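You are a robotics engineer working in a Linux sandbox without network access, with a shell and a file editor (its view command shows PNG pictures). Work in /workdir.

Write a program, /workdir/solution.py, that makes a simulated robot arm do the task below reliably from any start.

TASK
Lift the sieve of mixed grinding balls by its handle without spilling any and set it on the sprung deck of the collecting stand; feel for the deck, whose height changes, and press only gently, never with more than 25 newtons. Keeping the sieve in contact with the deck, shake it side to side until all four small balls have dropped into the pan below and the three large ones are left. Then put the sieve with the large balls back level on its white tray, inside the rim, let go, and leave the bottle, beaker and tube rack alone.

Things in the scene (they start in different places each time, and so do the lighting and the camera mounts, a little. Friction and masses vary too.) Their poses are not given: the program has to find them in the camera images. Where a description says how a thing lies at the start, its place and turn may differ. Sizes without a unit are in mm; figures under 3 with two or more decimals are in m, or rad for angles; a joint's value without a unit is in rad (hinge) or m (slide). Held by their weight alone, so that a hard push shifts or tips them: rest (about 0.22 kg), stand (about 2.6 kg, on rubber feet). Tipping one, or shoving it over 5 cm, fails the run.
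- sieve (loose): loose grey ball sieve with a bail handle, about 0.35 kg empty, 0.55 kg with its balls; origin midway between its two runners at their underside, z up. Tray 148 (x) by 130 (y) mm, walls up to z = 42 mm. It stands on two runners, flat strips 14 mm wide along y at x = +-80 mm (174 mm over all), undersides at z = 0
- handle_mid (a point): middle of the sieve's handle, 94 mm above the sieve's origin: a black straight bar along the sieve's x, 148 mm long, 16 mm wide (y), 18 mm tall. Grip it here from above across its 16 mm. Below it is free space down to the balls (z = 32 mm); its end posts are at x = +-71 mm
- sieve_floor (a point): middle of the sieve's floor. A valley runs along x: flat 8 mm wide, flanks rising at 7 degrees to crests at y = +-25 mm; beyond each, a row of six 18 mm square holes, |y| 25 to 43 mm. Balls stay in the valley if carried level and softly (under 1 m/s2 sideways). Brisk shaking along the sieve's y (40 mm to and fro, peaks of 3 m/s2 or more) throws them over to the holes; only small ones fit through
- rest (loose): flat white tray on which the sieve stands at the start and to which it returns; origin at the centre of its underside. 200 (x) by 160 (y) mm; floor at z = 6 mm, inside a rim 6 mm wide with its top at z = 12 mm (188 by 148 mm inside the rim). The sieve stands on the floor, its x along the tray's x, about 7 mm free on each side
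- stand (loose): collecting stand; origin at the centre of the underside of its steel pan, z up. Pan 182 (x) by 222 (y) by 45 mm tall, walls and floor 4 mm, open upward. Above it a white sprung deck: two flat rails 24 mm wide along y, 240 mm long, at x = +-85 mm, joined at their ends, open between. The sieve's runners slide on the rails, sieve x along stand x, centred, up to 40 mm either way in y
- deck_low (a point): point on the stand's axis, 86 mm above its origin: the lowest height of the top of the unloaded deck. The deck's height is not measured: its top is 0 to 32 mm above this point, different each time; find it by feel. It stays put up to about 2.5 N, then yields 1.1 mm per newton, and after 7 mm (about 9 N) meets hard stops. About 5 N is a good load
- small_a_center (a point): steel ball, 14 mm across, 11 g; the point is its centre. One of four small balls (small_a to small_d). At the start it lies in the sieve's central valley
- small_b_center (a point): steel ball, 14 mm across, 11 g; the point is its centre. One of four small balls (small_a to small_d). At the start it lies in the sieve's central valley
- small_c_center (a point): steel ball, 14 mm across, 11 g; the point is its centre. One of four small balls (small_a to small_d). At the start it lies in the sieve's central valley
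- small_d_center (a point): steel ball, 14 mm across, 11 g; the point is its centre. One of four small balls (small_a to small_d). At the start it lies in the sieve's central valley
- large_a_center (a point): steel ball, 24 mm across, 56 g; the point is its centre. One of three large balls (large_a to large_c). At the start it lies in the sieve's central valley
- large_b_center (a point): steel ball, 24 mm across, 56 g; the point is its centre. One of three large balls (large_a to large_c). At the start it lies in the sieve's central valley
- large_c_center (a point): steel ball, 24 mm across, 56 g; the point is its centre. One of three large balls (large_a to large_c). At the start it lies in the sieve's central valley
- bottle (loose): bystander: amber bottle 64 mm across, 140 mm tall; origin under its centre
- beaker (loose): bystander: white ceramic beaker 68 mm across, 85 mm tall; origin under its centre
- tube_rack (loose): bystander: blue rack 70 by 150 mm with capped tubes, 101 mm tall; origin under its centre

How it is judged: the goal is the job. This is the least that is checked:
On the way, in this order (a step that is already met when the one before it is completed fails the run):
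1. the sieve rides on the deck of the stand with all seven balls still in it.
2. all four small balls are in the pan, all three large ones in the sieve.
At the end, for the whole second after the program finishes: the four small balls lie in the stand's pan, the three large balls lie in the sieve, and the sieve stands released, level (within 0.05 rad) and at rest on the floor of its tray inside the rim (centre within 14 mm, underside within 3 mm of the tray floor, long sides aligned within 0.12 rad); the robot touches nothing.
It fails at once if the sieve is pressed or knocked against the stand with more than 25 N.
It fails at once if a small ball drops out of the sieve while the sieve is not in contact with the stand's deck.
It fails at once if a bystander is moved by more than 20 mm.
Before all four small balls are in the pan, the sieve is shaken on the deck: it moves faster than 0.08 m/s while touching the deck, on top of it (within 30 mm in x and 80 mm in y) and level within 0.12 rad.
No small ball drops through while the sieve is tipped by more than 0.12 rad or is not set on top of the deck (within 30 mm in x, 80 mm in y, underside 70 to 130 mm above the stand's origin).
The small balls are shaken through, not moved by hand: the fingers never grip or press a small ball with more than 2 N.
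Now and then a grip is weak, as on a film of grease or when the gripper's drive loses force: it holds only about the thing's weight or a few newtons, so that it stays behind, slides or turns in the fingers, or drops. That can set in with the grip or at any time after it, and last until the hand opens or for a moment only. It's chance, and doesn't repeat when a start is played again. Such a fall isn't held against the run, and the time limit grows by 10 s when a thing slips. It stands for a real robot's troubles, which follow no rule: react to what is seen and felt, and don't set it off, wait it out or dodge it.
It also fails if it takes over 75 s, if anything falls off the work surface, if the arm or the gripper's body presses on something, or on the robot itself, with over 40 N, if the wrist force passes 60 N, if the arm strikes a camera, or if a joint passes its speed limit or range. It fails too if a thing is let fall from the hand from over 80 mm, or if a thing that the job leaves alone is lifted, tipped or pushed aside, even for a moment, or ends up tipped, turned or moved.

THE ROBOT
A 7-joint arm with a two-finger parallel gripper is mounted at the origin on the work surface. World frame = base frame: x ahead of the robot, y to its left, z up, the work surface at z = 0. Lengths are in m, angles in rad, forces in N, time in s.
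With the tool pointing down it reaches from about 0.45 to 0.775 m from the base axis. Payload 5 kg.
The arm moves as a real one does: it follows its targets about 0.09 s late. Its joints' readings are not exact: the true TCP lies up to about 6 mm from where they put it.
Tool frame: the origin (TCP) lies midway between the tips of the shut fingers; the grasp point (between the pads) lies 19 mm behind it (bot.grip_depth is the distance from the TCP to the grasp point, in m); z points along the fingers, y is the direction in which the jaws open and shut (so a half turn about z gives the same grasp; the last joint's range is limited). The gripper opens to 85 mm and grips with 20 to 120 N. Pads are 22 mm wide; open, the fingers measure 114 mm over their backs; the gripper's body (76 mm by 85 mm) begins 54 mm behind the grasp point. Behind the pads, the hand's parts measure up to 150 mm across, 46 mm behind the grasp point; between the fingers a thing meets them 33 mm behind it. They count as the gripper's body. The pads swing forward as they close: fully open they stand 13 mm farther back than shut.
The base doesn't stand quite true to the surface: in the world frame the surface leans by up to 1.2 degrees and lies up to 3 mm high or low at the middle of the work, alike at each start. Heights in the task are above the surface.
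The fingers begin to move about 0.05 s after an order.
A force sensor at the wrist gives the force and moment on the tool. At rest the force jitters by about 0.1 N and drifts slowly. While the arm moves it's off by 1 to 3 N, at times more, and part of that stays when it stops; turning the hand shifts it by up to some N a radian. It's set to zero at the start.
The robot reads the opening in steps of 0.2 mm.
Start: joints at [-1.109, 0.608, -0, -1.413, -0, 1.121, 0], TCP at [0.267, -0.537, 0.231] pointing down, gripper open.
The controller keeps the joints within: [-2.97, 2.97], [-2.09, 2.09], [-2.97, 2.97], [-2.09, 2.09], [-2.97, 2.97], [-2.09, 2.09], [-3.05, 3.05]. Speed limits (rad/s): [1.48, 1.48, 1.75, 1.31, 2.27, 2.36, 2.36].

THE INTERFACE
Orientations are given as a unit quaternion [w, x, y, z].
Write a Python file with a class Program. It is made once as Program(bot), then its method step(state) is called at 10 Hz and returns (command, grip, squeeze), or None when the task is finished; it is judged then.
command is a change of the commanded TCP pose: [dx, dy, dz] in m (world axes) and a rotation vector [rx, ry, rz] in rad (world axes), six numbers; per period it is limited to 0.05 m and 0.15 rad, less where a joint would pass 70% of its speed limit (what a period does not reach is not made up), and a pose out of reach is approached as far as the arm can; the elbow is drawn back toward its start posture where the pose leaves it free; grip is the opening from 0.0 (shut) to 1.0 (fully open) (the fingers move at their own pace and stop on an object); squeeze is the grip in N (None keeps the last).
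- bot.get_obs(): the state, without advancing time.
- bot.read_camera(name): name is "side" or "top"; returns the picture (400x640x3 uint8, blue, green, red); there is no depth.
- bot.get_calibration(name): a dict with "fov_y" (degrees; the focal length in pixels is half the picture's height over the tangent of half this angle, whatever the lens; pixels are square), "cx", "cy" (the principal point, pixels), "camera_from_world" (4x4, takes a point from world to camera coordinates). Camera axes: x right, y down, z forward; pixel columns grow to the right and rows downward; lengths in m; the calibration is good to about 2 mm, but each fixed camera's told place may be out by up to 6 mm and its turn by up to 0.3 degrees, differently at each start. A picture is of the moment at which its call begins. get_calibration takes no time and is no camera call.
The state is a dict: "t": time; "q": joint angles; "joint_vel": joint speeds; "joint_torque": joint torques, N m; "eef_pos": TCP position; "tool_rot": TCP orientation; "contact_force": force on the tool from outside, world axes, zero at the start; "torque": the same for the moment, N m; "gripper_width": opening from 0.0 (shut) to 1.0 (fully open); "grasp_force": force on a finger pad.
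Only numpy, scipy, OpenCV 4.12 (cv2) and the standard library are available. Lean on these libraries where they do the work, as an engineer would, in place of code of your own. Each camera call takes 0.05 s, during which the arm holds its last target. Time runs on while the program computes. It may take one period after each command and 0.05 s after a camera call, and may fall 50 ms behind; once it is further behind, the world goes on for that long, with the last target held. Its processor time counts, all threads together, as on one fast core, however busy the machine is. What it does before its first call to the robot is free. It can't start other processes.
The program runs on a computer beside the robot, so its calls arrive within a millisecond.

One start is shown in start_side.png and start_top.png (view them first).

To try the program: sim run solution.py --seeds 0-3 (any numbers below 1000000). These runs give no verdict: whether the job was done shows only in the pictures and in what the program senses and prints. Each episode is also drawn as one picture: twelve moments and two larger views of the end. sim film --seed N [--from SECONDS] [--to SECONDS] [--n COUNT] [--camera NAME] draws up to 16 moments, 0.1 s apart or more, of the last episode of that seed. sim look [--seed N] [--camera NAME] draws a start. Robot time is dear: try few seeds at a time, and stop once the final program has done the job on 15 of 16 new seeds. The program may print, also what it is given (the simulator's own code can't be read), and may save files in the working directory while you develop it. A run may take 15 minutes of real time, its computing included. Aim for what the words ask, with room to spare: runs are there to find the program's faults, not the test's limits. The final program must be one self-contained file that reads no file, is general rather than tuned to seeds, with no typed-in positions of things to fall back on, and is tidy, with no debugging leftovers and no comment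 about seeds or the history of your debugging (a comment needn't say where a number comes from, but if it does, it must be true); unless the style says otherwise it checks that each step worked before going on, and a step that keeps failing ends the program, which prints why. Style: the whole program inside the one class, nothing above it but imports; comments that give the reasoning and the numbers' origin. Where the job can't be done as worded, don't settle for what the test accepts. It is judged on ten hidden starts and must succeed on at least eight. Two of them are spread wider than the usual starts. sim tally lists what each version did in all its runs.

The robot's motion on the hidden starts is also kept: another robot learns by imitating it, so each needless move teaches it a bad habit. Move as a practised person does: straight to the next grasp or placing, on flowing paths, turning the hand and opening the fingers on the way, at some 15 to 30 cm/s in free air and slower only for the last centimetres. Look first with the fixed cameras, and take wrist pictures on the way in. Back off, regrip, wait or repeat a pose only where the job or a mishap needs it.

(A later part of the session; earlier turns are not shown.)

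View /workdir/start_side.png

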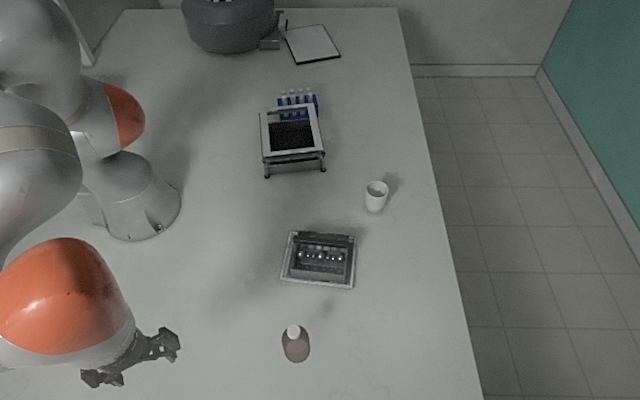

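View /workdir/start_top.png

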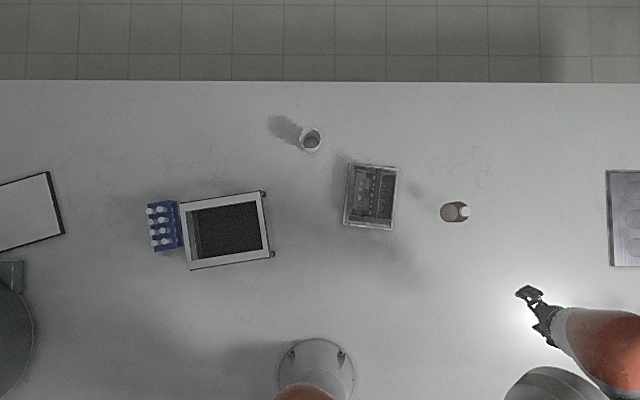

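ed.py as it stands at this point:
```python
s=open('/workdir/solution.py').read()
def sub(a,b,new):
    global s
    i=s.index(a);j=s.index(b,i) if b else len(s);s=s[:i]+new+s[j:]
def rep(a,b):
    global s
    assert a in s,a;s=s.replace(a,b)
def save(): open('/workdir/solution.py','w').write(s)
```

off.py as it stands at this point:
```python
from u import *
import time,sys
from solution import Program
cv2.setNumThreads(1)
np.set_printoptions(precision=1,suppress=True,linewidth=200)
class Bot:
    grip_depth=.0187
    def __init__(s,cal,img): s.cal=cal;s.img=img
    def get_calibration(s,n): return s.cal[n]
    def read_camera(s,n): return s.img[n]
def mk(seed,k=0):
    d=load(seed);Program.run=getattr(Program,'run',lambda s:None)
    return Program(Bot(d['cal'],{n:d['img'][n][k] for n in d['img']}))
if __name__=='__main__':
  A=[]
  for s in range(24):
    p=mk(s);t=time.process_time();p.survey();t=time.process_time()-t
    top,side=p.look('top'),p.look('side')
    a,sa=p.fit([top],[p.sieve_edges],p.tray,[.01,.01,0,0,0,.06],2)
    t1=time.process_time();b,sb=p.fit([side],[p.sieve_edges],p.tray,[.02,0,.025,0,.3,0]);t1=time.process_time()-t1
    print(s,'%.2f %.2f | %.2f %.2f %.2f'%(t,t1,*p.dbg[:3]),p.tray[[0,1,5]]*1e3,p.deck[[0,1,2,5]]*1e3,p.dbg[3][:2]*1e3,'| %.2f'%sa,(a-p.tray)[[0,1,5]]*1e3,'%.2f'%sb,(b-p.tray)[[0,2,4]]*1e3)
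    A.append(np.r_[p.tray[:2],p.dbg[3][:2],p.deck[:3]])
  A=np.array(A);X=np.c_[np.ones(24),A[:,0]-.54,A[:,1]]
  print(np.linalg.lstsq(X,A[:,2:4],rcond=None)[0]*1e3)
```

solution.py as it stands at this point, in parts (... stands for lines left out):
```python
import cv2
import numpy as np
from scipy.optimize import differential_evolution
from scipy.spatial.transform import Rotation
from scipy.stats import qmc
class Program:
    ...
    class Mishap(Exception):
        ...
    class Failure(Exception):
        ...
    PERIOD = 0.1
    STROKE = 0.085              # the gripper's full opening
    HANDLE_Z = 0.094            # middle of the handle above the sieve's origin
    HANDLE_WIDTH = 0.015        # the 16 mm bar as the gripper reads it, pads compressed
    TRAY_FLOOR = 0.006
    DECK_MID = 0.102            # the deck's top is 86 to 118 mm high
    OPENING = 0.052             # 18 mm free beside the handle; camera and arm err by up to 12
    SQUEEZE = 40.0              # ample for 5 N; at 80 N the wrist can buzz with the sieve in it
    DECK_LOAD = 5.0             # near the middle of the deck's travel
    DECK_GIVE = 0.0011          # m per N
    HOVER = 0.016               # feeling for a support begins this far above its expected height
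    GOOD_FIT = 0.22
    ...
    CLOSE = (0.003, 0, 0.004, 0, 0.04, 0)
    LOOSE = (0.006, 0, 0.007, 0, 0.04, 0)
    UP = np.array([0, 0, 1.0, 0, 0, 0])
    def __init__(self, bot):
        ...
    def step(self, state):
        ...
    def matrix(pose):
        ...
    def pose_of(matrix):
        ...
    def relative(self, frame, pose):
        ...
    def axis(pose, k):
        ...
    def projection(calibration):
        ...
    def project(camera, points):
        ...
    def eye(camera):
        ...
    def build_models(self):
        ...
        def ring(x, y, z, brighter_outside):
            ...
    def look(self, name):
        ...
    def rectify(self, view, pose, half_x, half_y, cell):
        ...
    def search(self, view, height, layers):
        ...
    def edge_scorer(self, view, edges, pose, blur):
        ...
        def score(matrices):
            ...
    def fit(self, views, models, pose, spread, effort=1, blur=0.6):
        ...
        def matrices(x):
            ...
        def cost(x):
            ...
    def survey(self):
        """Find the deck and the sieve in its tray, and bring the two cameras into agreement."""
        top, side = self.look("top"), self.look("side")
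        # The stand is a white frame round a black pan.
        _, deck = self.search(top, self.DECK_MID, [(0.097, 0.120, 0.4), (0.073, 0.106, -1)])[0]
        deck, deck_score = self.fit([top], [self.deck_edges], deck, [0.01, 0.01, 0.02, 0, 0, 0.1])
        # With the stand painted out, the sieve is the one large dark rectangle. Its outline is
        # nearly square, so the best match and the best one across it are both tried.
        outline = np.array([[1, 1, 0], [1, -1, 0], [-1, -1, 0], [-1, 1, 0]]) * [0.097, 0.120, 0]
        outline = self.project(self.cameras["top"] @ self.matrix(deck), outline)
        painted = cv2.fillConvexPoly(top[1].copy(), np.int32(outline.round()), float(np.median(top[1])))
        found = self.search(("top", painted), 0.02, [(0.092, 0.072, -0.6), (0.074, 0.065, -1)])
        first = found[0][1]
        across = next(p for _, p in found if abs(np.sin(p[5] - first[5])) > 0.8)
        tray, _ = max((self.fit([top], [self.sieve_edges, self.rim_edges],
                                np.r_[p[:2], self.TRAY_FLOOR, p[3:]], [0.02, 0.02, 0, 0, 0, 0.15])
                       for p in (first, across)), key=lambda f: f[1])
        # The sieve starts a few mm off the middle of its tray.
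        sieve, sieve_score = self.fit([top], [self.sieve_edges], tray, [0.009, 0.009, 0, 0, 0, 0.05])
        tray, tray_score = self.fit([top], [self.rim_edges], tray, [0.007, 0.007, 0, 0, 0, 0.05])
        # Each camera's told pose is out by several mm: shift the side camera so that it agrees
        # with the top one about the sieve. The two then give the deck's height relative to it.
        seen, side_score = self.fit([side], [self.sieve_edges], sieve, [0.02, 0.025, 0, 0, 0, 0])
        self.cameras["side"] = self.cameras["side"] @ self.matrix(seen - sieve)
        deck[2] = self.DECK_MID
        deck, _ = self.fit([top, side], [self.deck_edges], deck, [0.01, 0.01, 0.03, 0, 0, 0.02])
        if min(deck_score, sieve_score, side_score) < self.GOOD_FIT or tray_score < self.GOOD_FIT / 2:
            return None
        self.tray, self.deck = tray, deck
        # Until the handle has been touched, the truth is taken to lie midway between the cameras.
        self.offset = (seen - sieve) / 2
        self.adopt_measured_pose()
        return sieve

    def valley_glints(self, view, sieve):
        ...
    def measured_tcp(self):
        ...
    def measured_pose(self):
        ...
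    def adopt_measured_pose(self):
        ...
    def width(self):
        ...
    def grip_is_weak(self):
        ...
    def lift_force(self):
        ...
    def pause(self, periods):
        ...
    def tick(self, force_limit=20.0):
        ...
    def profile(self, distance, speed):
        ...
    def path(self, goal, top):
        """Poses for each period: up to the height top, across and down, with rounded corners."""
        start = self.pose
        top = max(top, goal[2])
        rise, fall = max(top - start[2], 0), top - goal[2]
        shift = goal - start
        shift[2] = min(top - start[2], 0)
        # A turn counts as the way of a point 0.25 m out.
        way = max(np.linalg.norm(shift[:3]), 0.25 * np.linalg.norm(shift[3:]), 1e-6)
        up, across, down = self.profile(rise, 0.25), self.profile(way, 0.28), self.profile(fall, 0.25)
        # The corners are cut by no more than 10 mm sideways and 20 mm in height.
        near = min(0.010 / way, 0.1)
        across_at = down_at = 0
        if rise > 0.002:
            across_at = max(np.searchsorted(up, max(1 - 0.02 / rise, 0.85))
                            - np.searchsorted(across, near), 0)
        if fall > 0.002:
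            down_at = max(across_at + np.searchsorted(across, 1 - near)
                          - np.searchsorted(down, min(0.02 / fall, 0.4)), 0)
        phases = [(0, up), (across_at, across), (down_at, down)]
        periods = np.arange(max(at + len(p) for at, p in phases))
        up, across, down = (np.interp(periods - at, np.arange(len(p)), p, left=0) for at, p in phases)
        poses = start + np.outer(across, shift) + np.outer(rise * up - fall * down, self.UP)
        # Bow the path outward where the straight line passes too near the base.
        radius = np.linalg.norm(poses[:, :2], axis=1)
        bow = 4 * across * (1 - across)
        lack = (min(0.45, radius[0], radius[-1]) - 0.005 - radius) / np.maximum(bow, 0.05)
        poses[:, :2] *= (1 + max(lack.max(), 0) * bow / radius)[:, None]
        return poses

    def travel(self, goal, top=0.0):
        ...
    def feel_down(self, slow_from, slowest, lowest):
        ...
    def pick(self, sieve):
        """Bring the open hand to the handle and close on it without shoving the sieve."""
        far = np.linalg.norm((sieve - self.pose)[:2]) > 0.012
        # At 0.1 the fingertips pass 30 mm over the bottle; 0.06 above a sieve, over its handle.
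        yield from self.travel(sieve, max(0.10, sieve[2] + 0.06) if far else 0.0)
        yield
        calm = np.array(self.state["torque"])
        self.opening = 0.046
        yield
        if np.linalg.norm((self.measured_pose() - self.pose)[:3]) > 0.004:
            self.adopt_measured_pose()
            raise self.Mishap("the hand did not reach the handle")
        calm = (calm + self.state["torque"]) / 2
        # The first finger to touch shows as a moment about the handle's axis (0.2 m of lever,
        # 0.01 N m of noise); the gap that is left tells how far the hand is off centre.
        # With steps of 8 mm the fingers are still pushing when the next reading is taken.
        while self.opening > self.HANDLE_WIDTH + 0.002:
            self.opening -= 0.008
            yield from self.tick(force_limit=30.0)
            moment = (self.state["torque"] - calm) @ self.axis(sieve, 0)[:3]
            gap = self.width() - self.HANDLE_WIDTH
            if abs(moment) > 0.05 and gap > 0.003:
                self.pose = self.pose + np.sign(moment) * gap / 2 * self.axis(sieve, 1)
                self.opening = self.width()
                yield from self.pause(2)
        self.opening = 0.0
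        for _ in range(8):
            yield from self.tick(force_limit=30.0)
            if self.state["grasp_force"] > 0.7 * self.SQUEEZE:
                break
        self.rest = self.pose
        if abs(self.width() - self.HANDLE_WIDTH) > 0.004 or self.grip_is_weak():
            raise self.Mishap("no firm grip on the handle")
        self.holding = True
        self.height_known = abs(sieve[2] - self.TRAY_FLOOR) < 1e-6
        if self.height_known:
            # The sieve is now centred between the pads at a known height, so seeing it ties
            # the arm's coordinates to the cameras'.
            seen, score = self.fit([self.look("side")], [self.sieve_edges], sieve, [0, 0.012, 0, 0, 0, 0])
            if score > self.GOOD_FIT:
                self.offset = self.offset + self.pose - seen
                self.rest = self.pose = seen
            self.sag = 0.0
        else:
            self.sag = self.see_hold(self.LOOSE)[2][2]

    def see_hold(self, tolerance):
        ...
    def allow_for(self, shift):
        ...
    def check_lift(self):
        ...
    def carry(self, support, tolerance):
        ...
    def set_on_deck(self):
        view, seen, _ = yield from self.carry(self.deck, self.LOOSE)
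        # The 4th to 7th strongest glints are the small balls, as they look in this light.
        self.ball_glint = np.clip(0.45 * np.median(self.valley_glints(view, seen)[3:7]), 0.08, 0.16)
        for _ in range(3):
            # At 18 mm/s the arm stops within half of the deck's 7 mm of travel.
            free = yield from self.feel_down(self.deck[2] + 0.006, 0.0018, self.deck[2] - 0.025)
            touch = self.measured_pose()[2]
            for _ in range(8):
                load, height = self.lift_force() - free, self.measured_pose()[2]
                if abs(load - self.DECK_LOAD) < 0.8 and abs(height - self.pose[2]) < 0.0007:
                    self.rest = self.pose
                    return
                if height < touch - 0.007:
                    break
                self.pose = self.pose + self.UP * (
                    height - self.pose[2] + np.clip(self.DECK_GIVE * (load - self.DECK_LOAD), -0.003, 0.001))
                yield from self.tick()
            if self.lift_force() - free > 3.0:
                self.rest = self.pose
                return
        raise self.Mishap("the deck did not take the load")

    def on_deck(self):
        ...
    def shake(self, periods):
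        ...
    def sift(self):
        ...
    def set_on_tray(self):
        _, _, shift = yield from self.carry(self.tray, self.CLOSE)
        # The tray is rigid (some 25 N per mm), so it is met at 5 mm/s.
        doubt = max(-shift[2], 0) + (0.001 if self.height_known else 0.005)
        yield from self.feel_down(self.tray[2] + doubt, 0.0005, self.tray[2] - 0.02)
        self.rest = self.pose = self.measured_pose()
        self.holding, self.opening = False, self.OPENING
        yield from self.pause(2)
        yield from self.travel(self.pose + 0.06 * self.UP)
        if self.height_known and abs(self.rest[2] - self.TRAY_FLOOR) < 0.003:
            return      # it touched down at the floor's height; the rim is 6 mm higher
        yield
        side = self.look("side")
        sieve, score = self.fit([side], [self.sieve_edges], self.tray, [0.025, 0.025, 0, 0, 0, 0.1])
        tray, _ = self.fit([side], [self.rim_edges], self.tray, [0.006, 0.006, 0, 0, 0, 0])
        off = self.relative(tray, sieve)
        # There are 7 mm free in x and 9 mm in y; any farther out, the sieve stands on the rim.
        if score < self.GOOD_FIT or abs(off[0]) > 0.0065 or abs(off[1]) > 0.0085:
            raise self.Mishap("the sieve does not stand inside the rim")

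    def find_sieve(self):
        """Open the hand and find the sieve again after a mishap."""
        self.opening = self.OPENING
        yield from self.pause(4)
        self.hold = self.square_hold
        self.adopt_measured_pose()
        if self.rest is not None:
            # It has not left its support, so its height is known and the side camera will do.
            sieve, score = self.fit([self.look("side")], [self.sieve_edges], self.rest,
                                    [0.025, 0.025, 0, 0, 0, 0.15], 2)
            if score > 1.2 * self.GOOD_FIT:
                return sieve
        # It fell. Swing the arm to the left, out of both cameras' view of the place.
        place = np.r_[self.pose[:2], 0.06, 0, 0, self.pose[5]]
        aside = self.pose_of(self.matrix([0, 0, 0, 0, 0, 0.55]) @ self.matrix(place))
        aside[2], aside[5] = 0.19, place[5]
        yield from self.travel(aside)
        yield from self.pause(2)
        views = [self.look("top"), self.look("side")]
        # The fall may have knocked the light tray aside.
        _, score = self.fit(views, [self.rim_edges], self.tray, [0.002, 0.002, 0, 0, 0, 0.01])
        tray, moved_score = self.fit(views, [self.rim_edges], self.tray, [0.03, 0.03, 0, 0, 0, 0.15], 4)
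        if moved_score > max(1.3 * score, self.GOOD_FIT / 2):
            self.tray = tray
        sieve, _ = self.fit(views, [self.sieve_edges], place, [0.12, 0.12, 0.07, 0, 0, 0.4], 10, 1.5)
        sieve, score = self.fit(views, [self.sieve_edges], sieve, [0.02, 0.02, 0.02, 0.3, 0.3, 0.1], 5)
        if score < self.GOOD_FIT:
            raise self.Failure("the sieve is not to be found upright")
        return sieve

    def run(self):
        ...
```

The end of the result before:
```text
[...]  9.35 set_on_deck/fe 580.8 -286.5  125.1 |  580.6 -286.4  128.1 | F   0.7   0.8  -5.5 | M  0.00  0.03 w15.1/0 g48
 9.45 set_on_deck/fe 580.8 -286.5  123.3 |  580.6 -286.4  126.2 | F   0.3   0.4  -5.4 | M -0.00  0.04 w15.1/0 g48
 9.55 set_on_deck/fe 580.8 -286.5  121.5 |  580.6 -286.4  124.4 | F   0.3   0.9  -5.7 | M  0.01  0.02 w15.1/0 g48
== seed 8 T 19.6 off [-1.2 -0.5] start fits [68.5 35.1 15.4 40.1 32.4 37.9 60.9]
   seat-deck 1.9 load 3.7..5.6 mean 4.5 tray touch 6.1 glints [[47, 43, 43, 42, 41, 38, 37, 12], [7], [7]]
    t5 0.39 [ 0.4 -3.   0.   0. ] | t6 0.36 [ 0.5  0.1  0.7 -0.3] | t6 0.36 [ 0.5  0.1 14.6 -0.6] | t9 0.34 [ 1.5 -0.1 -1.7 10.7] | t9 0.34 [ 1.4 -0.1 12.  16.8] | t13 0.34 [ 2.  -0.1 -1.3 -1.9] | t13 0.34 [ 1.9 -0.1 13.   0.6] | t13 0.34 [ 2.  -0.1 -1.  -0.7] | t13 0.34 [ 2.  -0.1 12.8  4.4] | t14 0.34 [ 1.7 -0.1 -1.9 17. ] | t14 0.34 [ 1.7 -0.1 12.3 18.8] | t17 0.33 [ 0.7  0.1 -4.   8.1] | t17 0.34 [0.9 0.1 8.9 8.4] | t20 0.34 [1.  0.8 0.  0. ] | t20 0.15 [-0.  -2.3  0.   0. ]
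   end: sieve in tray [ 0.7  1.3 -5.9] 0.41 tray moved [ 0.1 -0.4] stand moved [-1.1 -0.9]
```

```bash
cd /workdir; python3 - <<'E'
from ed import *
rep("0.08, 0.16)","0.08, 0.19)")
rep("doubt = max(-shift[2], 0) +","doubt = 1.5 * max(-shift[2], 0) +")
rep("""        self.tray, self.deck = tray, deck
""","""        self.tray, self.deck, self.usual_fit = tray, deck, (sieve_score + side_score) / 2
""")
sub("        sieve, _ = self.fit(views, [self.sieve_edges], place","    def run(",'''        # It stands on the deck, or on the table or tray, where a match inside the stand is the pan.
        found = [self.fit(views, [self.sieve_edges], np.r_[place[:2], z, place[3:]],
                          [0.12, 0.12, 0.012, 0, 0, 0.4], 6, 1.2) for z in (self.deck[2], 0.004)]
        if (abs(self.relative(self.deck, found[1][0])[:2]) < 0.12).all():
            del found[1]
        sieve, score = self.fit(views, [self.sieve_edges], max(found, key=lambda f: f[1])[0],
                                [0.02, 0.02, 0.02, 0.3, 0.3, 0.1], 5)
        if score < 0.8 * self.usual_fit:
            raise self.Failure("the sieve fell and is not to be found upright")
        if np.linalg.norm(sieve[3:5]) < 0.1:
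            sieve[3:5] = 0      # no more than the fit's noise
        return sieve

''')
rep("place = np.r_[self.pose[:2], 0.06, 0, 0, self.pose[5]]","place = np.r_[self.pose[:2], 0.19, 0, 0, self.pose[5]]")
rep("aside[2], aside[5] = 0.19, place[5]","aside[5] = place[5]")
rep("""                self.rest = self.pose = seen
""","""                self.rest = self.pose = seen
                # If the fingers pushed it beyond its 9 mm of room, the tray has gone along.
                y = self.relative(self.tray, seen)[1]
                self.tray = self.tray + (y - np.clip(y, -0.009, 0.009)) * self.axis(self.tray, 1)
""")
rep("""            raise self.Mishap("the sieve does not stand""","""            self.tray = tray
            raise self.Mishap("the sieve does not stand""")
save()
E
cat solution.py
```

```text
import cv2
import numpy as np
from scipy.optimize import differential_evolution
from scipy.spatial.transform import Rotation
from scipy.stats import qmc


class Program:
    """Sieves the balls on the sprung deck and returns the sieve to its tray.

    A pose is [x, y, z, roll, pitch, yaw]. Motion is planned for the sieve's origin (with an
    empty hand: for where a held sieve would be), and self.hold turns that into a TCP pose.
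    The job is written as generators that yield once per control period.
    """

    class Mishap(Exception):
        """A step went wrong in a way that a new attempt may mend."""

    class Failure(Exception):
        """The job cannot go on."""

    PERIOD = 0.1
    STROKE = 0.085              # the gripper's full opening
    HANDLE_Z = 0.094            # middle of the handle above the sieve's origin
    HANDLE_WIDTH = 0.015        # the 16 mm bar as the gripper reads it, pads compressed
    TRAY_FLOOR = 0.006
    DECK_MID = 0.102            # the deck's top is 86 to 118 mm high
    OPENING = 0.052             # 18 mm free beside the handle; camera and arm err by up to 12
    SQUEEZE = 40.0              # ample for 5 N; at 80 N the wrist can buzz with the sieve in it
    DECK_LOAD = 5.0             # near the middle of the deck's travel
    DECK_GIVE = 0.0011          # m per N
    HOVER = 0.016               # feeling for a support begins this far above its expected height
    GOOD_FIT = 0.22
    # How far a well held sieve may seem to be from its place in the hand: near the tray, where
    # arm and cameras have been tied together, and elsewhere.
    CLOSE = (0.003, 0, 0.004, 0, 0.04, 0)
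    LOOSE = (0.006, 0, 0.007, 0, 0.04, 0)
    UP = np.array([0, 0, 1.0, 0, 0, 0])

    def __init__(self, bot):
        self.build_models()
        self.bot = bot
        self.cameras = {name: self.projection(bot.get_calibration(name))
                        for name in ("top", "side")}
        # Pads 3 mm deeper than the handle's middle, so that they cover it despite height errors.
        self.square_hold = self.matrix([0, 0, self.HANDLE_Z - 0.003 - bot.grip_depth, np.pi, 0, 0])
        self.hold = self.square_hold
        self.offset = np.zeros(6)       # the arm's coordinates minus the cameras', found by touch
        self.opening = self.OPENING
        self.holding = self.sifted = False
        self.ball_glint = 0.1           # a spot in the valley brighter than this is a ball
        self.state = self.pose = self.sent = self.tray = self.deck = self.rest = None
        self.job = self.run()

    def step(self, state):
        self.state = state
        if self.pose is None:
            self.adopt_measured_pose()
        try:
            next(self.job)
        except StopIteration:
            return None
        except self.Failure as why:
            print(f"Stopped: {why}")
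            return None
        target = self.matrix(self.pose + self.offset) @ self.hold
        turn = Rotation.from_matrix(target[:3, :3] @ self.sent[:3, :3].T).as_rotvec()
        command = np.r_[target[:3, 3] - self.sent[:3, 3], turn]
        self.sent = target
        return command, self.opening / self.STROKE, self.SQUEEZE

    # ------------------------------------------------------------------ geometry

    @staticmethod
    def matrix(pose):
        m = np.eye(4)
        m[:3, :3] = Rotation.from_euler("xyz", pose[3:]).as_matrix()
        m[:3, 3] = pose[:3]
        return m

    @staticmethod
    def pose_of(matrix):
        return np.r_[matrix[:3, 3], Rotation.from_matrix(matrix[:3, :3]).as_euler("xyz")]

    def relative(self, frame, pose):
        return self.pose_of(np.linalg.inv(self.matrix(frame)) @ self.matrix(pose))

    @staticmethod
    def axis(pose, k):
        """The level x (k = 0) or y (k = 1) axis of a pose, as a pose increment."""
        angle = pose[5] + k * np.pi / 2
        return np.array([np.cos(angle), np.sin(angle), 0, 0, 0, 0])

    @staticmethod
    def projection(calibration):
        focal = 200 / np.tan(np.radians(calibration["fov_y"]) / 2)
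        lens = np.array([[focal, 0, calibration["cx"]], [0, focal, calibration["cy"]], [0, 0, 1]])
        return lens @ np.asarray(calibration["camera_from_world"])[:3]

    @staticmethod
    def project(camera, points):
        h = points @ camera[:, :3].T + camera[:, 3]
        return h[..., :2] / h[..., 2:]

    @staticmethod
    def eye(camera):
        return -np.linalg.solve(camera[:, :3], camera[:, 3])

    # ------------------------------------------------------------------ vision

    def build_models(self):
        """Edge models: rows of (start, end, direction toward the brighter side, 0 if unknown).

        Sizes are the task's, in mm; the sieve's wall thicknesses and the deck's opening along y
        were measured in camera pictures.
        """
        def ring(x, y, z, brighter_outside):
            corners = [(x, y, z), (-x, y, z), (-x, -y, z), (x, -y, z)]
            outward = np.array([(0, 1, 0), (-1, 0, 0), (0, -1, 0), (1, 0, 0)]) * brighter_outside
            return [(corners[i], corners[(i + 1) % 4], outward[i]) for i in range(4)]

        sieve = ring(74, 65, 42, 0) + ring(68, 62, 42, 1) + ring(74, 65, 4, 0)[::2]
        sieve += ring(74, 8, 103, 1) + ring(74, 8, 85, 1)
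        for x in (-1, 1):
            sieve.append(((87 * x, -65, 2), (87 * x, 65, 2), (x, 0, 0)))
            sieve += [((74 * x, y, 4), (74 * x, y, 42), (0, 0, 0)) for y in (-65, 65)]
        self.sieve_edges = np.array(sieve, float) / 1000
        self.deck_edges = np.array(ring(73, 106, 0, 1) + ring(97, 120, 0, -1), float) / 1000
        # The tray's pose is that of a sieve standing centred in it, so the rim's top is at 6 mm.
        self.rim_edges = np.array(ring(94, 74, 6, 1) + ring(100, 80, 6, -1), float) / 1000
        # Boxes that hide edges: the handle, the floor and the four walls.
        self.sieve_boxes = np.array([
            ((-74, -8, 85), (74, 8, 103)), ((-74, -65, 4), (74, 65, 8)),
            ((-74, -65, 4), (74, -62, 42)), ((-74, 62, 4), (74, 65, 42)),
            ((-74, -65, 4), (-68, 65, 42)), ((68, -65, 4), (74, 65, 42))]) / 1000

    def look(self, name):
        """A view: the camera's name and its picture as log brightness, which evens out lighting."""
        grey = cv2.cvtColor(self.bot.read_camera(name), cv2.COLOR_BGR2GRAY)
        return name, np.log(grey.astype(np.float32) + 10)

    def rectify(self, view, pose, half_x, half_y, cell):
        """The picture resampled on the xy plane of a pose; columns along x, rows along y."""
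        name, picture = view
        grid = np.array([[cell, 0, -half_x], [0, cell, -half_y], [0, 0, 0], [0, 0, 1]])
        size = (round(2 * half_x / cell) + 1, round(2 * half_y / cell) + 1)
        return cv2.warpPerspective(picture, self.cameras[name] @ self.matrix(pose) @ grid, size,
                                   flags=cv2.INTER_LINEAR | cv2.WARP_INVERSE_MAP,
                                   borderMode=cv2.BORDER_REPLICATE)

    def search(self, view, height, layers):
        """Search the arm's reach for nested rectangles (half x, half y, tone) at any turn.

        Returns (correlation, pose) for each turn, best first.
        """
        cell, radius, half_x, half_y = 0.006, 24, 0.39, 0.57
        middle = np.array([0.58, 0, height, 0, 0, 0])
        plan = self.rectify((view[0], cv2.GaussianBlur(view[1], (0, 0), 0.8)),
                            middle, half_x, half_y, cell)
        x, y = np.meshgrid(*[np.arange(-radius, radius + 1) * cell] * 2)
        found = []
        for yaw in np.radians(np.arange(-90, 90, 7.5)):
            u, v = abs(x * np.cos(yaw) + y * np.sin(yaw)), abs(y * np.cos(yaw) - x * np.sin(yaw))
            template = np.zeros_like(u)
            for hx, hy, tone in layers:
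                template += np.clip(0.5 + np.minimum(hx - u, hy - v) / cell, 0, 1) * (tone - template)
            match = cv2.matchTemplate(plan, template.astype(np.float32), cv2.TM_CCOEFF_NORMED)
            _, score, _, corner = cv2.minMaxLoc(match)
            place = (np.array(corner) + radius) * cell - [half_x, half_y]
            found.append((score, middle + np.r_[place, 0, 0, 0, yaw]))
        return sorted(found, key=lambda f: -f[0])

    def edge_scorer(self, view, edges, pose, blur):
        """A function that rates poses (4x4 matrices near pose) by the contrast across the edges."""
        name, picture = view
        camera = self.cameras[name] @ self.matrix(pose)
        start, end, brighter = edges.transpose(1, 0, 2)
        points = start[:, None] + (end - start)[:, None] * np.linspace(0.06, 0.94, 10)[:, None]
        tangent = self.project(camera, end) - self.project(camera, start)
        length = np.linalg.norm(tangent, axis=1)
        normal = tangent[:, ::-1] * [1, -1] / length[:, None]
        side = self.project(camera, start + brighter) - self.project(camera, start)
        normal *= np.where((side * normal).sum(1) < 0, -1, 1)[:, None]
        signed = brighter.any(axis=1)
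        weight = np.repeat(length[:, None], points.shape[1], axis=1)
        if edges is not self.deck_edges:
            # Leave out points whose line of sight crosses the sieve. The handle is evenly black,
            # so only its outline shows: its other edges are those whose line runs on into it.
            sight = self.eye(camera) - points
            for k, (low, high) in enumerate(self.sieve_boxes):
                a, b = (low + 1e-4 - points) / sight, (high - 1e-4 - points) / sight
                enter, leave = np.minimum(a, b).max(-1), np.maximum(a, b).min(-1)
                weight[(enter < leave) & ((leave > 0) | (k == 0))] = 0
        seen = weight.any(axis=1)
        weight, normal, signed = weight[seen] / weight.sum(), normal[seen], signed[seen]
        points = np.c_[points[seen].reshape(-1, 3), np.ones(weight.size)].T
        smooth = cv2.GaussianBlur(picture, (0, 0), blur)
        # The slope is about the step in log brightness, whatever the blur; tanh below keeps
        # glints and deep shadows from outvoting the other edges.
        slope = cv2.merge([cv2.Sobel(smooth, -1, dx, 1 - dx, scale=0.35 * (blur + 0.5))
                           for dx in (1, 0)])

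        def score(matrices):
            h = (self.cameras[name] @ matrices @ points).astype(np.float32)
            g = cv2.remap(slope, h[:, 0] / h[:, 2], h[:, 1] / h[:, 2], cv2.INTER_LINEAR)
            g = g.reshape(len(h), *weight.shape, 2)
            across = g[..., 0] * normal[:, :1] + g[..., 1] * normal[:, 1:]
            contrast = (np.tanh(across) * weight).sum(-1)
            return np.where(signed, contrast, abs(contrast)).sum(-1)
        return score

    def fit(self, views, models, pose, spread, effort=1, blur=0.6):
        """The pose that best explains the views' edges, and its score (1 at most).

        spread bounds the search on each of the six axes of the given pose; 0 keeps an axis fixed.
        """
        scorers = [self.edge_scorer(v, m, pose, blur) for v in views for m in models]
        base, free = self.matrix(pose), np.flatnonzero(spread)

        def matrices(x):
            moves = np.zeros((x.shape[1], 6))
            moves[:, free] = x.T
            m = np.tile(np.eye(4), (len(moves), 1, 1))
            m[:, :3, :3] = Rotation.from_rotvec(moves[:, 3:]).as_matrix()
            m[:, :3, 3] = moves[:, :3]
            return base @ m

        def cost(x):
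            m = matrices(x)
            return -sum(score(m) for score in scorers) / len(scorers)

        # Parallel edges make many local optima, so start from the best of a dense scatter.
        reach = np.asarray(spread)[free]
        scatter = (2 * qmc.Halton(len(free), rng=0).random(400 * effort) - 1) * reach
        scatter[0] = 0
        best = differential_evolution(
            cost, np.c_[-reach, reach], init=scatter[np.argsort(cost(scatter.T))[:30 * effort]],
            maxiter=12 + 6 * effort, tol=0.003, mutation=(0.4, 0.9), recombination=0.9,
            polish=False, vectorized=True, updating="deferred", rng=0)
        return self.pose_of(matrices(best.x[:, None])[0]), -best.fun

    def survey(self):
        """Find the deck and the sieve in its tray, and bring the two cameras into agreement."""
        top, side = self.look("top"), self.look("side")
        # The stand is a white frame round a black pan.
        _, deck = self.search(top, self.DECK_MID, [(0.097, 0.120, 0.4), (0.073, 0.106, -1)])[0]
        deck, deck_score = self.fit([top], [self.deck_edges], deck, [0.01, 0.01, 0.02, 0, 0, 0.1])
        # With the stand painted out, the sieve is the one large dark rectangle. Its outline is
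        # nearly square, so the best match and the best one across it are both tried.
        outline = np.array([[1, 1, 0], [1, -1, 0], [-1, -1, 0], [-1, 1, 0]]) * [0.097, 0.120, 0]
        outline = self.project(self.cameras["top"] @ self.matrix(deck), outline)
        painted = cv2.fillConvexPoly(top[1].copy(), np.int32(outline.round()), float(np.median(top[1])))
        found = self.search(("top", painted), 0.02, [(0.092, 0.072, -0.6), (0.074, 0.065, -1)])
        first = found[0][1]
        across = next(p for _, p in found if abs(np.sin(p[5] - first[5])) > 0.8)
        tray, _ = max((self.fit([top], [self.sieve_edges, self.rim_edges],
                                np.r_[p[:2], self.TRAY_FLOOR, p[3:]], [0.02, 0.02, 0, 0, 0, 0.15])
                       for p in (first, across)), key=lambda f: f[1])
        # The sieve starts a few mm off the middle of its tray.
        sieve, sieve_score = self.fit([top], [self.sieve_edges], tray, [0.009, 0.009, 0, 0, 0, 0.05])
        tray, tray_score = self.fit([top], [self.rim_edges], tray, [0.007, 0.007, 0, 0, 0, 0.05])
        # Each camera's told pose is out by several mm: shift the side camera so that it agrees
        # with the top one about the sieve. The two then give the deck's height relative to it.
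        seen, side_score = self.fit([side], [self.sieve_edges], sieve, [0.02, 0.025, 0, 0, 0, 0])
        self.cameras["side"] = self.cameras["side"] @ self.matrix(seen - sieve)
        deck[2] = self.DECK_MID
        deck, _ = self.fit([top, side], [self.deck_edges], deck, [0.01, 0.01, 0.03, 0, 0, 0.02])
        if min(deck_score, sieve_score, side_score) < self.GOOD_FIT or tray_score < self.GOOD_FIT / 2:
            return None
        self.tray, self.deck, self.usual_fit = tray, deck, (sieve_score + side_score) / 2
        # Until the handle has been touched, the truth is taken to lie midway between the cameras.
        self.offset = (seen - sieve) / 2
        self.adopt_measured_pose()
        return sieve

    def valley_glints(self, view, sieve):
        """Strengths of the bright spots (balls) in the sieve's valley, strongest first."""
        # Small balls in the valley have their centres 15 mm above the sieve's origin.
        plane, cell = sieve + 0.015 * self.UP, 0.002
        strip = self.rectify(view, plane, 0.074, 0.030, cell)
        spots = cv2.GaussianBlur(strip, (0, 0), 1.0) - cv2.GaussianBlur(strip, (0, 0), 2.5)
< truncated lines 282-366 >
... line passes too near the base.
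        radius = np.linalg.norm(poses[:, :2], axis=1)
        bow = 4 * across * (1 - across)
        lack = (min(0.45, radius[0], radius[-1]) - 0.005 - radius) / np.maximum(bow, 0.05)
        poses[:, :2] *= (1 + max(lack.max(), 0) * bow / radius)[:, None]
        return poses

    def travel(self, goal, top=0.0):
        for self.pose in self.path(goal, top):
            yield from self.tick()

    def feel_down(self, slow_from, slowest, lowest):
        """Lower the sieve until something takes its weight; returns the force read in free air.

        The speed tapers off to slowest (m per period) at the height slow_from. The force is
        compared with its recent past, since the sensor's zero wanders.
        """
        readings = [self.lift_force()]
        while self.pose[2] > lowest:
            self.pose = self.pose - np.clip(0.22 * (self.pose[2] - slow_from), slowest, 0.003) * self.UP
            yield from self.tick(force_limit=30.0)
            free = np.median(readings[-10:])
            if self.lift_force() - free > 2.2:
                return free
            readings.append(self.lift_force())
        raise self.Mishap("no support felt under the sieve")

    # ------------------------------------------------------------------ the job

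    def pick(self, sieve):
        """Bring the open hand to the handle and close on it without shoving the sieve."""
        far = np.linalg.norm((sieve - self.pose)[:2]) > 0.012
        # At 0.1 the fingertips pass 30 mm over the bottle; 0.06 above a sieve, over its handle.
        yield from self.travel(sieve, max(0.10, sieve[2] + 0.06) if far else 0.0)
        yield
        calm = np.array(self.state["torque"])
        self.opening = 0.046
        yield
        if np.linalg.norm((self.measured_pose() - self.pose)[:3]) > 0.004:
            self.adopt_measured_pose()
            raise self.Mishap("the hand did not reach the handle")
        calm = (calm + self.state["torque"]) / 2
        # The first finger to touch shows as a moment about the handle's axis (0.2 m of lever,
        # 0.01 N m of noise); the gap that is left tells how far the hand is off centre.
        # With steps of 8 mm the fingers are still pushing when the next reading is taken.
        while self.opening > self.HANDLE_WIDTH + 0.002:
            self.opening -= 0.008
            yield from self.tick(force_limit=30.0)
            moment = (self.state["torque"] - calm) @ self.axis(sieve, 0)[:3]
            gap = self.width() - self.HANDLE_WIDTH
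            if abs(moment) > 0.05 and gap > 0.003:
                self.pose = self.pose + np.sign(moment) * gap / 2 * self.axis(sieve, 1)
                self.opening = self.width()
                yield from self.pause(2)
        self.opening = 0.0
        for _ in range(8):
            yield from self.tick(force_limit=30.0)
            if self.state["grasp_force"] > 0.7 * self.SQUEEZE:
                break
        self.rest = self.pose
        if abs(self.width() - self.HANDLE_WIDTH) > 0.004 or self.grip_is_weak():
            raise self.Mishap("no firm grip on the handle")
        self.holding = True
        self.height_known = abs(sieve[2] - self.TRAY_FLOOR) < 1e-6
        if self.height_known:
            # The sieve is now centred between the pads at a known height, so seeing it ties
            # the arm's coordinates to the cameras'.
            seen, score = self.fit([self.look("side")], [self.sieve_edges], sieve, [0, 0.012, 0, 0, 0, 0])
            if score > self.GOOD_FIT:
                self.offset = self.offset + self.pose - seen
                self.rest = self.pose = seen
                # If the fingers pushed it beyond its 9 mm of room, the tray has gone along.
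                y = self.relative(self.tray, seen)[1]
                self.tray = self.tray + (y - np.clip(y, -0.009, 0.009)) * self.axis(self.tray, 1)
            self.sag = 0.0
        else:
            self.sag = self.see_hold(self.LOOSE)[2][2]

    def see_hold(self, tolerance):
        """Look how the sieve sits in the fingers: (view, pose seen, shift in the hand, slipped).

        The pads leave it free in its x, z and pitch only. A shift beyond the tolerance counts as
        a slip if it fits the picture clearly better than any within it.
        """
        expected, view = self.measured_pose(), self.look("side")
        seen, score = self.fit([view], [self.sieve_edges], expected, tolerance)
        # It can slide down by 30 mm before it drops, but not up.
        other, other_score = self.fit([view], [self.sieve_edges], expected - 0.014 * self.UP,
                                      [0.035, 0, 0.018, 0, 0.35, 0])
        slipped = other_score > max(1.15 * score, self.GOOD_FIT)
        seen = other if slipped else seen
        return view, seen, self.relative(expected, seen), slipped

    def allow_for(self, shift):
        """Take a shift in the hand into account; the hand itself stays where it is."""
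        self.hold = np.linalg.inv(self.matrix(shift)) @ self.hold
        self.pose = self.pose_of(self.matrix(self.pose) @ self.matrix(shift))
        self.height_known = False

    def check_lift(self):
        """Just after lift-off: unless the sieve has come along, put it back for a new grip."""
        _, _, shift, slipped = self.see_hold(self.LOOSE)
        if not (slipped or shift[2] < self.sag - 0.006 or self.grip_is_weak()):
            self.rest = None
            return
        self.pose = self.measured_pose()
        for _ in range(3):
            yield from self.tick()
        self.allow_for(self.see_hold(self.LOOSE)[2] - self.sag * self.UP)
        if self.pose[2] > self.rest[2] + 0.004:
            yield from self.feel_down(self.rest[2] + 0.006, 0.0007, self.rest[2] - 0.008)
            self.pose = self.measured_pose()
        self.holding = False
        raise self.Mishap("the sieve slid in the fingers on lifting")

    def carry(self, support, tolerance):
        """Bring the sieve level to just above a support; returns the last sight of it."""
        hover = support + self.HOVER * self.UP
        hover[5] -= np.pi * np.round((hover[5] - self.pose[5]) / np.pi)
        # The way leads 32 mm over the deck, the tube rack (101 mm) and the beaker, and higher by
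        # what a tilted sieve's lowest corner needs.
        tilt = np.linalg.norm(self.pose[3:5])
        top = max(self.deck[2], 0.101) + 0.032 + 0.1 * tilt
        far = np.linalg.norm((hover - self.pose)[:2]) > 0.03 or tilt > 0.08
        for self.pose in self.path(hover, top if far else 0.0):
            yield from self.tick()
            if self.rest is not None and self.measured_pose()[2] > self.rest[2] + 0.010:
                yield from self.check_lift()
        self.rest = None
        for _ in range(3):
            view, seen, shift, slipped = self.see_hold(tolerance)
            if not slipped:
                break
            print("The sieve has shifted in the fingers; allowing for it.")
            shift[2] = min(shift[2], 0)
            self.allow_for(shift)
            yield from self.travel(hover)
        return view, seen, shift

    def set_on_deck(self):
        view, seen, _ = yield from self.carry(self.deck, self.LOOSE)
        # The 4th to 7th strongest glints are the small balls, as they look in this light.
        self.ball_glint = np.clip(0.45 * np.median(self.valley_glints(view, seen)[3:7]), 0.08, 0.19)
        for _ in range(3):
            # At 18 mm/s the arm stops within half of the deck's 7 mm of travel.
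            free = yield from self.feel_down(self.deck[2] + 0.006, 0.0018, self.deck[2] - 0.025)
            touch = self.measured_pose()[2]
            for _ in range(8):
                load, height = self.lift_force() - free, self.measured_pose()[2]
                if abs(load - self.DECK_LOAD) < 0.8 and abs(height - self.pose[2]) < 0.0007:
                    self.rest = self.pose
                    return
                if height < touch - 0.007:
                    break
                self.pose = self.pose + self.UP * (
                    height - self.pose[2] + np.clip(self.DECK_GIVE * (load - self.DECK_LOAD), -0.003, 0.001))
                yield from self.tick()
            if self.lift_force() - free > 3.0:
                self.rest = self.pose
                return
        raise self.Mishap("the deck did not take the load")

    def on_deck(self):
        if self.rest is None:
            return False
        x, y, z, roll, pitch, yaw = self.relative(self.deck, self.rest)
        return abs(x) < 0.007 and abs(y) < 0.01 and abs(z) < 0.015 and max(abs(roll), abs(pitch), abs(np.sin(yaw))) < 0.05

    def shake(self, periods):
        """Three swings along the sieve's y, each lasting the given number of control periods."""
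        middle, count = self.pose, 3 * periods + 2
        for i in range(1, count + 1):
            envelope = min(1, i / 4, (count - i) / 5)
            sway = 0.0032 * periods * envelope * np.sin(2 * np.pi * i / periods)
            self.pose = middle + sway * self.axis(middle, 1)
            yield from self.tick()
            if self.grip_is_weak():
                self.holding, self.pose = False, middle
                raise self.Mishap("the grip weakened")

    def sift(self):
        """Shake the sieve on the deck until no ball is left in its valley.

        The small balls fall through and the large ones lodge in the holes. A falling ball can
        rebound higher than the pan's wall, so it must not leave with much sideways speed. Hence
        the swing starts at 0.9 s, near the balls' own period in the valley: about 52 mm to and
        fro at 0.19 m/s then rocks them over the crests. It gets brisker only if that fails.
        """
        for periods in (9, 8, 7, 6, 5):
            yield from self.shake(periods)
            glints = []
            for _ in range(2):      # a ball that still rolls is in the valley at one of two looks
                yield from self.pause(2)
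                view, seen, shift, slipped = self.see_hold(self.LOOSE)
                glints.extend(self.valley_glints(view, seen))
            if np.linalg.norm((self.measured_pose() - self.pose)[:3]) > 0.002:
                self.adopt_measured_pose()
            self.rest, self.sag = self.pose, shift[2]
            self.sifted = max(glints) < self.ball_glint
            if slipped:
                self.holding = False
                raise self.Mishap("the sieve slid in the fingers while shaken")
            if self.sifted:
                return
        self.sifted = True
        print("Five rounds of shaking have not cleared the valley; putting the sieve back.")

    def set_on_tray(self):
        _, _, shift = yield from self.carry(self.tray, self.CLOSE)
        # The tray is rigid (some 25 N per mm), so it is met at 5 mm/s.
        doubt = 1.5 * max(-shift[2], 0) + (0.001 if self.height_known else 0.005)
        yield from self.feel_down(self.tray[2] + doubt, 0.0005, self.tray[2] - 0.02)
        self.rest = self.pose = self.measured_pose()
        self.holding, self.opening = False, self.OPENING
        yield from self.pause(2)
        yield from self.travel(self.pose + 0.06 * self.UP)
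        if self.height_known and abs(self.rest[2] - self.TRAY_FLOOR) < 0.003:
            return      # it touched down at the floor's height; the rim is 6 mm higher
        yield
        side = self.look("side")
        sieve, score = self.fit([side], [self.sieve_edges], self.tray, [0.025, 0.025, 0, 0, 0, 0.1])
        tray, _ = self.fit([side], [self.rim_edges], self.tray, [0.006, 0.006, 0, 0, 0, 0])
        off = self.relative(tray, sieve)
        # There are 7 mm free in x and 9 mm in y; any farther out, the sieve stands on the rim.
        if score < self.GOOD_FIT or abs(off[0]) > 0.0065 or abs(off[1]) > 0.0085:
            self.tray = tray
            raise self.Mishap("the sieve does not stand inside the rim")

    def find_sieve(self):
        """Open the hand and find the sieve again after a mishap."""
        self.opening = self.OPENING
        yield from self.pause(4)
        self.hold = self.square_hold
        self.adopt_measured_pose()
        if self.rest is not None:
            # It has not left its support, so its height is known and the side camera will do.
            sieve, score = self.fit([self.look("side")], [self.sieve_edges], self.rest,
                                    [0.025, 0.025, 0, 0, 0, 0.15], 2)
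            if score > 1.2 * self.GOOD_FIT:
                return sieve
        # It fell. Swing the arm to the left, out of both cameras' view of the place.
        place = np.r_[self.pose[:2], 0.19, 0, 0, self.pose[5]]
        aside = self.pose_of(self.matrix([0, 0, 0, 0, 0, 0.55]) @ self.matrix(place))
        aside[5] = place[5]
        yield from self.travel(aside)
        yield from self.pause(2)
        views = [self.look("top"), self.look("side")]
        # The fall may have knocked the light tray aside.
        _, score = self.fit(views, [self.rim_edges], self.tray, [0.002, 0.002, 0, 0, 0, 0.01])
        tray, moved_score = self.fit(views, [self.rim_edges], self.tray, [0.03, 0.03, 0, 0, 0, 0.15], 4)
        if moved_score > max(1.3 * score, self.GOOD_FIT / 2):
            self.tray = tray
        # It stands on the deck, or on the table or tray, where a match inside the stand is the pan.
        found = [self.fit(views, [self.sieve_edges], np.r_[place[:2], z, place[3:]],
                          [0.12, 0.12, 0.012, 0, 0, 0.4], 6, 1.2) for z in (self.deck[2], 0.004)]
        if (abs(self.relative(self.deck, found[1][0])[:2]) < 0.12).all():
            del found[1]
        sieve, score = self.fit(views, [self.sieve_edges], max(found, key=lambda f: f[1])[0],
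                                [0.02, 0.02, 0.02, 0.3, 0.3, 0.1], 5)
        if score < 0.8 * self.usual_fit:
            raise self.Failure("the sieve fell and is not to be found upright")
        if np.linalg.norm(sieve[3:5]) < 0.1:
            sieve[3:5] = 0      # no more than the fit's noise
        return sieve

    def run(self):
        for _ in range(3):
            sieve = self.survey()
            if sieve is not None:
                break
        else:
            raise self.Failure("the sieve, its tray or the stand is not to be seen")
        self.rest = sieve
        for attempt in range(6):
            try:
                if not self.holding:
                    if attempt:
                        sieve = yield from self.find_sieve()
                    yield from self.pick(sieve)
                if not self.sifted:
                    if not self.on_deck():
                        yield from self.set_on_deck()
                    yield from self.sift()
                yield from self.set_on_tray()
                return
            except self.Mishap as why:
                print(f"At {self.state['t']:.1f} s: {why}.")
        raise self.Failure("six attempts have gone wrong")
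```

```bash
cd /workdir; python3 - <<'E'
from ed import *
sub("    HOVER = ","    # How far a well","""    HOVER = 0.026               # feeling starts this far up, about as far as the handle can slide
    GOOD_FIT = 0.22             # the sieve's edges score 0.25 to 0.55, an empty tray about 0.15
""")
rep("slowest, 0.003) * self.UP","slowest, 0.005) * self.UP")
rep("""            self.pose = self.pose - np.clip(0.22 * (self.pose[2] - slow_from), slowest, 0.005) * self.UP
""","""            drop = np.clip(0.22 * (self.pose[2] - slow_from), slowest, 0.005)
            self.pose = self.pose - drop * self.UP
""")
sub("        self.offset = np.zeros(6)","        self.job = ","""        self.offset = np.zeros(6)       # the arm's coordinates minus the cameras'
        self.opening = self.OPENING
        self.holding = self.sifted = False
        self.height_known = False       # the sieve was gripped on the tray and has not slid since
        self.sag = 0.0                  # apparent height error of the held sieve where it rests
        self.ball_glint = 0.1           # a spot in the valley brighter than this is a ball
        self.usual_fit = None           # the sieve's edge score in this light
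        self.tray = self.deck = None    # poses of a sieve standing centred on each
        self.rest = None                # where the sieve stands; None once it has been lifted
        self.state = self.pose = self.sent = None
""")
rep("""        # The slope is about the step in log brightness, whatever the blur; tanh below keeps
        # glints and deep shadows from outvoting the other edges.""","""        # The scale makes up for the blur's flattening of edges; tanh below keeps glints and
        # deep shadows from outvoting the other edges.""")
rep("""                template += np.clip(0.5 + np.minimum(hx - u, hy - v) / cell, 0, 1) * (tone - template)
""","""                inside = np.clip(0.5 + np.minimum(hx - u, hy - v) / cell, 0, 1)
                template += inside * (tone - template)
""")
rep("""        painted = cv2.fillConvexPoly(top[1].copy(), np.int32(outline.round()), float(np.median(top[1])))
""","""        painted = top[1].copy()
        cv2.fillConvexPoly(painted, np.int32(outline.round()), float(np.median(painted)))
""")
rep("        if min(deck_score, sieve_score, side_score) < self.GOOD_FIT or tray_score < self.GOOD_FIT / 2:","        # The white rim on the pale table is faint, so half the score will do for it.\n        if min(deck_score, sieve_score, side_score, 2 * tray_score) < self.GOOD_FIT:")
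rep("""            seen, score = self.fit([self.look("side")], [self.sieve_edges], sieve, [0, 0.012, 0, 0, 0, 0])""","""            seen, score = self.fit([self.look("side")], [self.sieve_edges], sieve,
                                   [0, 0.012, 0, 0, 0, 0])""")
rep("""                self.pose = self.pose + self.UP * (
                    height - self.pose[2] + np.clip(self.DECK_GIVE * (load - self.DECK_LOAD), -0.003, 0.001))
""","""                height += np.clip(self.DECK_GIVE * (load - self.DECK_LOAD), -0.003, 0.001)
                self.pose = np.r_[self.pose[:2], height, self.pose[3:]]
""")
rep("""                if height < touch - 0.007:
                    break
""","""                if height < touch - 0.007:
                    break       # the deck's whole travel without a load: that was no touch
""")
rep("    def set_on_deck(self):\n",'    def set_on_deck(self):\n        """Carry the sieve to the stand, feel for the deck and load it with about 5 N."""\n')
rep("    def set_on_tray(self):\n",'    def set_on_tray(self):\n        """Carry the sieve back, set it down, let go and make sure it stands inside the rim."""\n')
rep("    def on_deck(self):\n",'    def on_deck(self):\n        """Whether the sieve stands on the deck, well within the 14 mm its runners have in x."""\n')
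rep("""        return abs(x) < 0.007 and abs(y) < 0.01 and abs(z) < 0.015 and max(abs(roll), abs(pitch), abs(np.sin(yaw))) < 0.05
""","""        return (np.abs([x, y, z, roll, pitch, np.sin(yaw)])
                < [0.007, 0.01, 0.015, 0.05, 0.05, 0.05]).all()
""")
rep("""        # The tray is rigid (some 25 N per mm), so it is met at 5 mm/s.
""","""        # Arm and tray are stiff (some 25 N per mm), so the floor is met at 5 mm/s, and the slow
        # part starts higher if the sieve may hang lower than it did.
""")
rep("""            sway = 0.0032 * periods""","""            # An amplitude in proportion to the period gives every round a like peak speed.
            sway = 0.0032 * periods""")
rep("""        # It fell. Swing""","""        # It fell. Swing""")
rep("""        up, across, down = (np.interp(periods - at, np.arange(len(p)), p, left=0) for at, p in phases)""","""        up, across, down = (np.interp(periods - at, np.arange(len(p)), p, left=0)
                            for at, p in phases)""")
rep("""        up, across, down = self.profile(rise, 0.25), self.profile(way, 0.28), self.profile(fall, 0.25)
""","""        up, down = self.profile(rise, 0.25), self.profile(fall, 0.25)
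        across = self.profile(way, 0.28)
""")
rep("It gets brisker only if that fails.","It gets quicker only if that fails.")
rep("""        # It stands on the deck, or on the table or tray, where a match inside the stand is the pan.
""","""        # Try the deck's height and the table's; a low match inside the stand is only the pan.
""")
save()
E
awk 'length>104' solution.py; sed -n '/def valley_glints/,/Bow the path/p' solution.py; python3 - <<'E'
from off import *
for s in range(24):
    p=mk(s);p.state=load(s)['st'];sv=p.survey();top=p.look('top');im=top[1].copy();o=[]
    for pose,h in((p.deck,[.097,.12,0]),(sv,[.11,.09,0])):
        q=p.project(p.cameras['top']@p.matrix(pose),np.array([[1,1,0],[1,-1,0],[-1,-1,0],[-1,1,0]])*h);cv2.fillConvexPoly(im,np.int32(q.round()),float(np.median(im)))
        o.append(p.search(('top',im),.02,[(0.092, 0.072, -0.6), (0.074, 0.065, -1)])[0][0])
        if len(o)==1:o.append(p.search(('top',im),.102,[(0.097, 0.120, 0.4), (0.073, 0.106, -1)])[0][0])
    print('%d: sieve %.2f/%.2f deck %.2f/%.2f'%(s,o[0],o[2],p.search(top,.102,[(0.097, 0.120, 0.4), (0.073, 0.106, -1)])[0][0],o[1]),end=' | ')
E
```

```text
    def valley_glints(self, view, sieve):
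        """Strengths of the bright spots (balls) in the sieve's valley, strongest first."""
        # Small balls in the valley have their centres 15 mm above the sieve's origin.
        plane, cell = sieve + 0.015 * self.UP, 0.002
        strip = self.rectify(view, plane, 0.074, 0.030, cell)
        spots = cv2.GaussianBlur(strip, (0, 0), 1.0) - cv2.GaussianBlur(strip, (0, 0), 2.5)
        spots -= np.median(spots[:, 6:-6], axis=1, keepdims=True).clip(0)
        peaks = spots == cv2.dilate(spots, np.ones((5, 5)))
        x, y = np.meshgrid(np.arange(-37, 38) * cell, np.arange(-15, 16) * cell)
        peaks &= (abs(x) < 0.063) & (abs(y) < 0.013)
        # The finger nearer the camera glints too: leave out what its tip and its knuckle hide.
        eye = self.eye(self.cameras[view[0]] @ self.matrix(plane))
        near = np.sign(eye[1])
        for part in np.array([[0, 0.018 * near, 0.057], [0, 0.055 * near, 0.122]]):
            behind = part + (part - eye) * part[2] / (eye[2] - part[2])
            peaks &= (abs(x - behind[0]) > 0.027) | ((y - behind[1]) * near > 0.004)
        return np.sort(np.r_[spots[peaks], np.zeros(7)])[::-1]

    # ------------------------------------------------------------------ moving and feeling

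    def measured_tcp(self):
        tcp = np.eye(4)
        tcp[:3, :3] = Rotation.from_quat(self.state["tool_rot"], scalar_first=True).as_matrix()
        tcp[:3, 3] = self.state["eef_pos"]
        return tcp

    def measured_pose(self):
        return self.pose_of(self.measured_tcp() @ np.linalg.inv(self.hold)) - self.offset

    def adopt_measured_pose(self):
        """With the arm at rest: take its pose as the commanded one."""
        self.sent, self.pose = self.measured_tcp(), self.measured_pose()

    def width(self):
        return self.state["gripper_width"] * self.STROKE

    def grip_is_weak(self):
        return self.state["grasp_force"] < 0.3 * self.SQUEEZE

    def lift_force(self):
        return self.state["contact_force"][2]

    def pause(self, periods):
        for _ in range(periods):
            yield

    def tick(self, force_limit=20.0):
        """One period of motion, watching for a lost sieve and for collisions."""
        yield
        if self.holding and self.width() < self.HANDLE_WIDTH / 2:
            self.holding = False
            raise self.Mishap("the sieve slipped out of the fingers")
        if np.linalg.norm(self.state["contact_force"]) > force_limit:
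            self.pose = self.measured_pose() + 0.002 * self.UP
            raise self.Mishap("unexpected contact")

    def profile(self, distance, speed):
        """Share of a move done after each period: a steady speed between smooth ramps.

        The acceleration peaks at 2 * speed / ramp = 0.55 m/s2, half of what stirs the balls.
        """
        speed = min(speed, np.sqrt(0.275 * max(distance, 0.002)))
        ramp = np.hanning(int(np.ceil(speed / 0.275 / self.PERIOD)) + 2)[1:-1]
        cruise = np.ones(int(np.ceil(max(distance, 1e-4) / speed / self.PERIOD)))
        done = np.cumsum(np.convolve(cruise, ramp))
        return done / done[-1]

    def path(self, goal, top):
        """Poses for each period: up to the height top, across and down, with rounded corners."""
        start = self.pose
        top = max(top, goal[2])
        rise, fall = max(top - start[2], 0), top - goal[2]
        shift = goal - start
        shift[2] = min(top - start[2], 0)
        # A turn counts as the way of a point 0.25 m out.
        way = max(np.linalg.norm(shift[:3]), 0.25 * np.linalg.norm(shift[3:]), 1e-6)
        up, down = self.profile(rise, 0.25), self.profile(fall, 0.25)
        across = self.profile(way, 0.28)
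        # The corners are cut by no more than 10 mm sideways and 20 mm in height.
        near = min(0.010 / way, 0.1)
        across_at = down_at = 0
        if rise > 0.002:
            across_at = max(np.searchsorted(up, max(1 - 0.02 / rise, 0.85))
                            - np.searchsorted(across, near), 0)
        if fall > 0.002:
            down_at = max(across_at + np.searchsorted(across, 1 - near)
                          - np.searchsorted(down, min(0.02 / fall, 0.4)), 0)
        phases = [(0, up), (across_at, across), (down_at, down)]
        periods = np.arange(max(at + len(p) for at, p in phases))
        up, across, down = (np.interp(periods - at, np.arange(len(p)), p, left=0)
                            for at, p in phases)
        poses = start + np.outer(across, shift) + np.outer(rise * up - fall * down, self.UP)
        # Bow the path outward where the straight line passes too near the base.
0: sieve 0.80/0.56 deck 0.90/0.70 | 1: sieve 0.90/0.70 deck 0.91/0.80 | 2: sieve 0.73/0.67 deck 0.91/0.63 | 3: sieve 0.84/0.65 deck 0.90/0.75 | 4: sieve 0.75/0.67 deck 0.87/0.61 | 5: sieve 0.90/0.53 deck 0.90/0.73 | 6: sieve 0.71/0.69 deck 0.89/0.63 | 7: sieve 0.83/0.65 deck 0.91/0.71 | 8: sieve 0.85/0.60 deck 0.83/0.68 | 9: sieve 0.83/0.67 deck 0.92/0.72 | 10: sieve 0.84/0.69 deck 0.92/0.69 | 11: sieve 0.85/0.66 deck 0.85/0.71 | 12: sieve 0.90/0.61 deck 0.90/0.77 | 13: sieve 0.91/0.72 deck 0.92/0.77 | 14: sieve 0.80/0.79 deck 0.92/0.73 | 15: sieve 0.89/0.63 deck 0.89/0.78 | 16: sieve 0.87/0.72 deck 0.90/0.76 | 17: sieve 0.87/0.56 deck 0.87/0.75 | 18: sieve 0.84/0.60 deck 0.91/0.74 | 19: sieve 0.85/0.72 deck 0.93/0.72 | 20: sieve 0.82/0.62 deck 0.93/0.75 | 21: sieve 0.87/0.63 deck 0.81/0.76 | 22: sieve 0.85/0.51 deck 0.86/0.77 | 23: sieve 0.76/0.59 deck 0.85/0.65 |
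```

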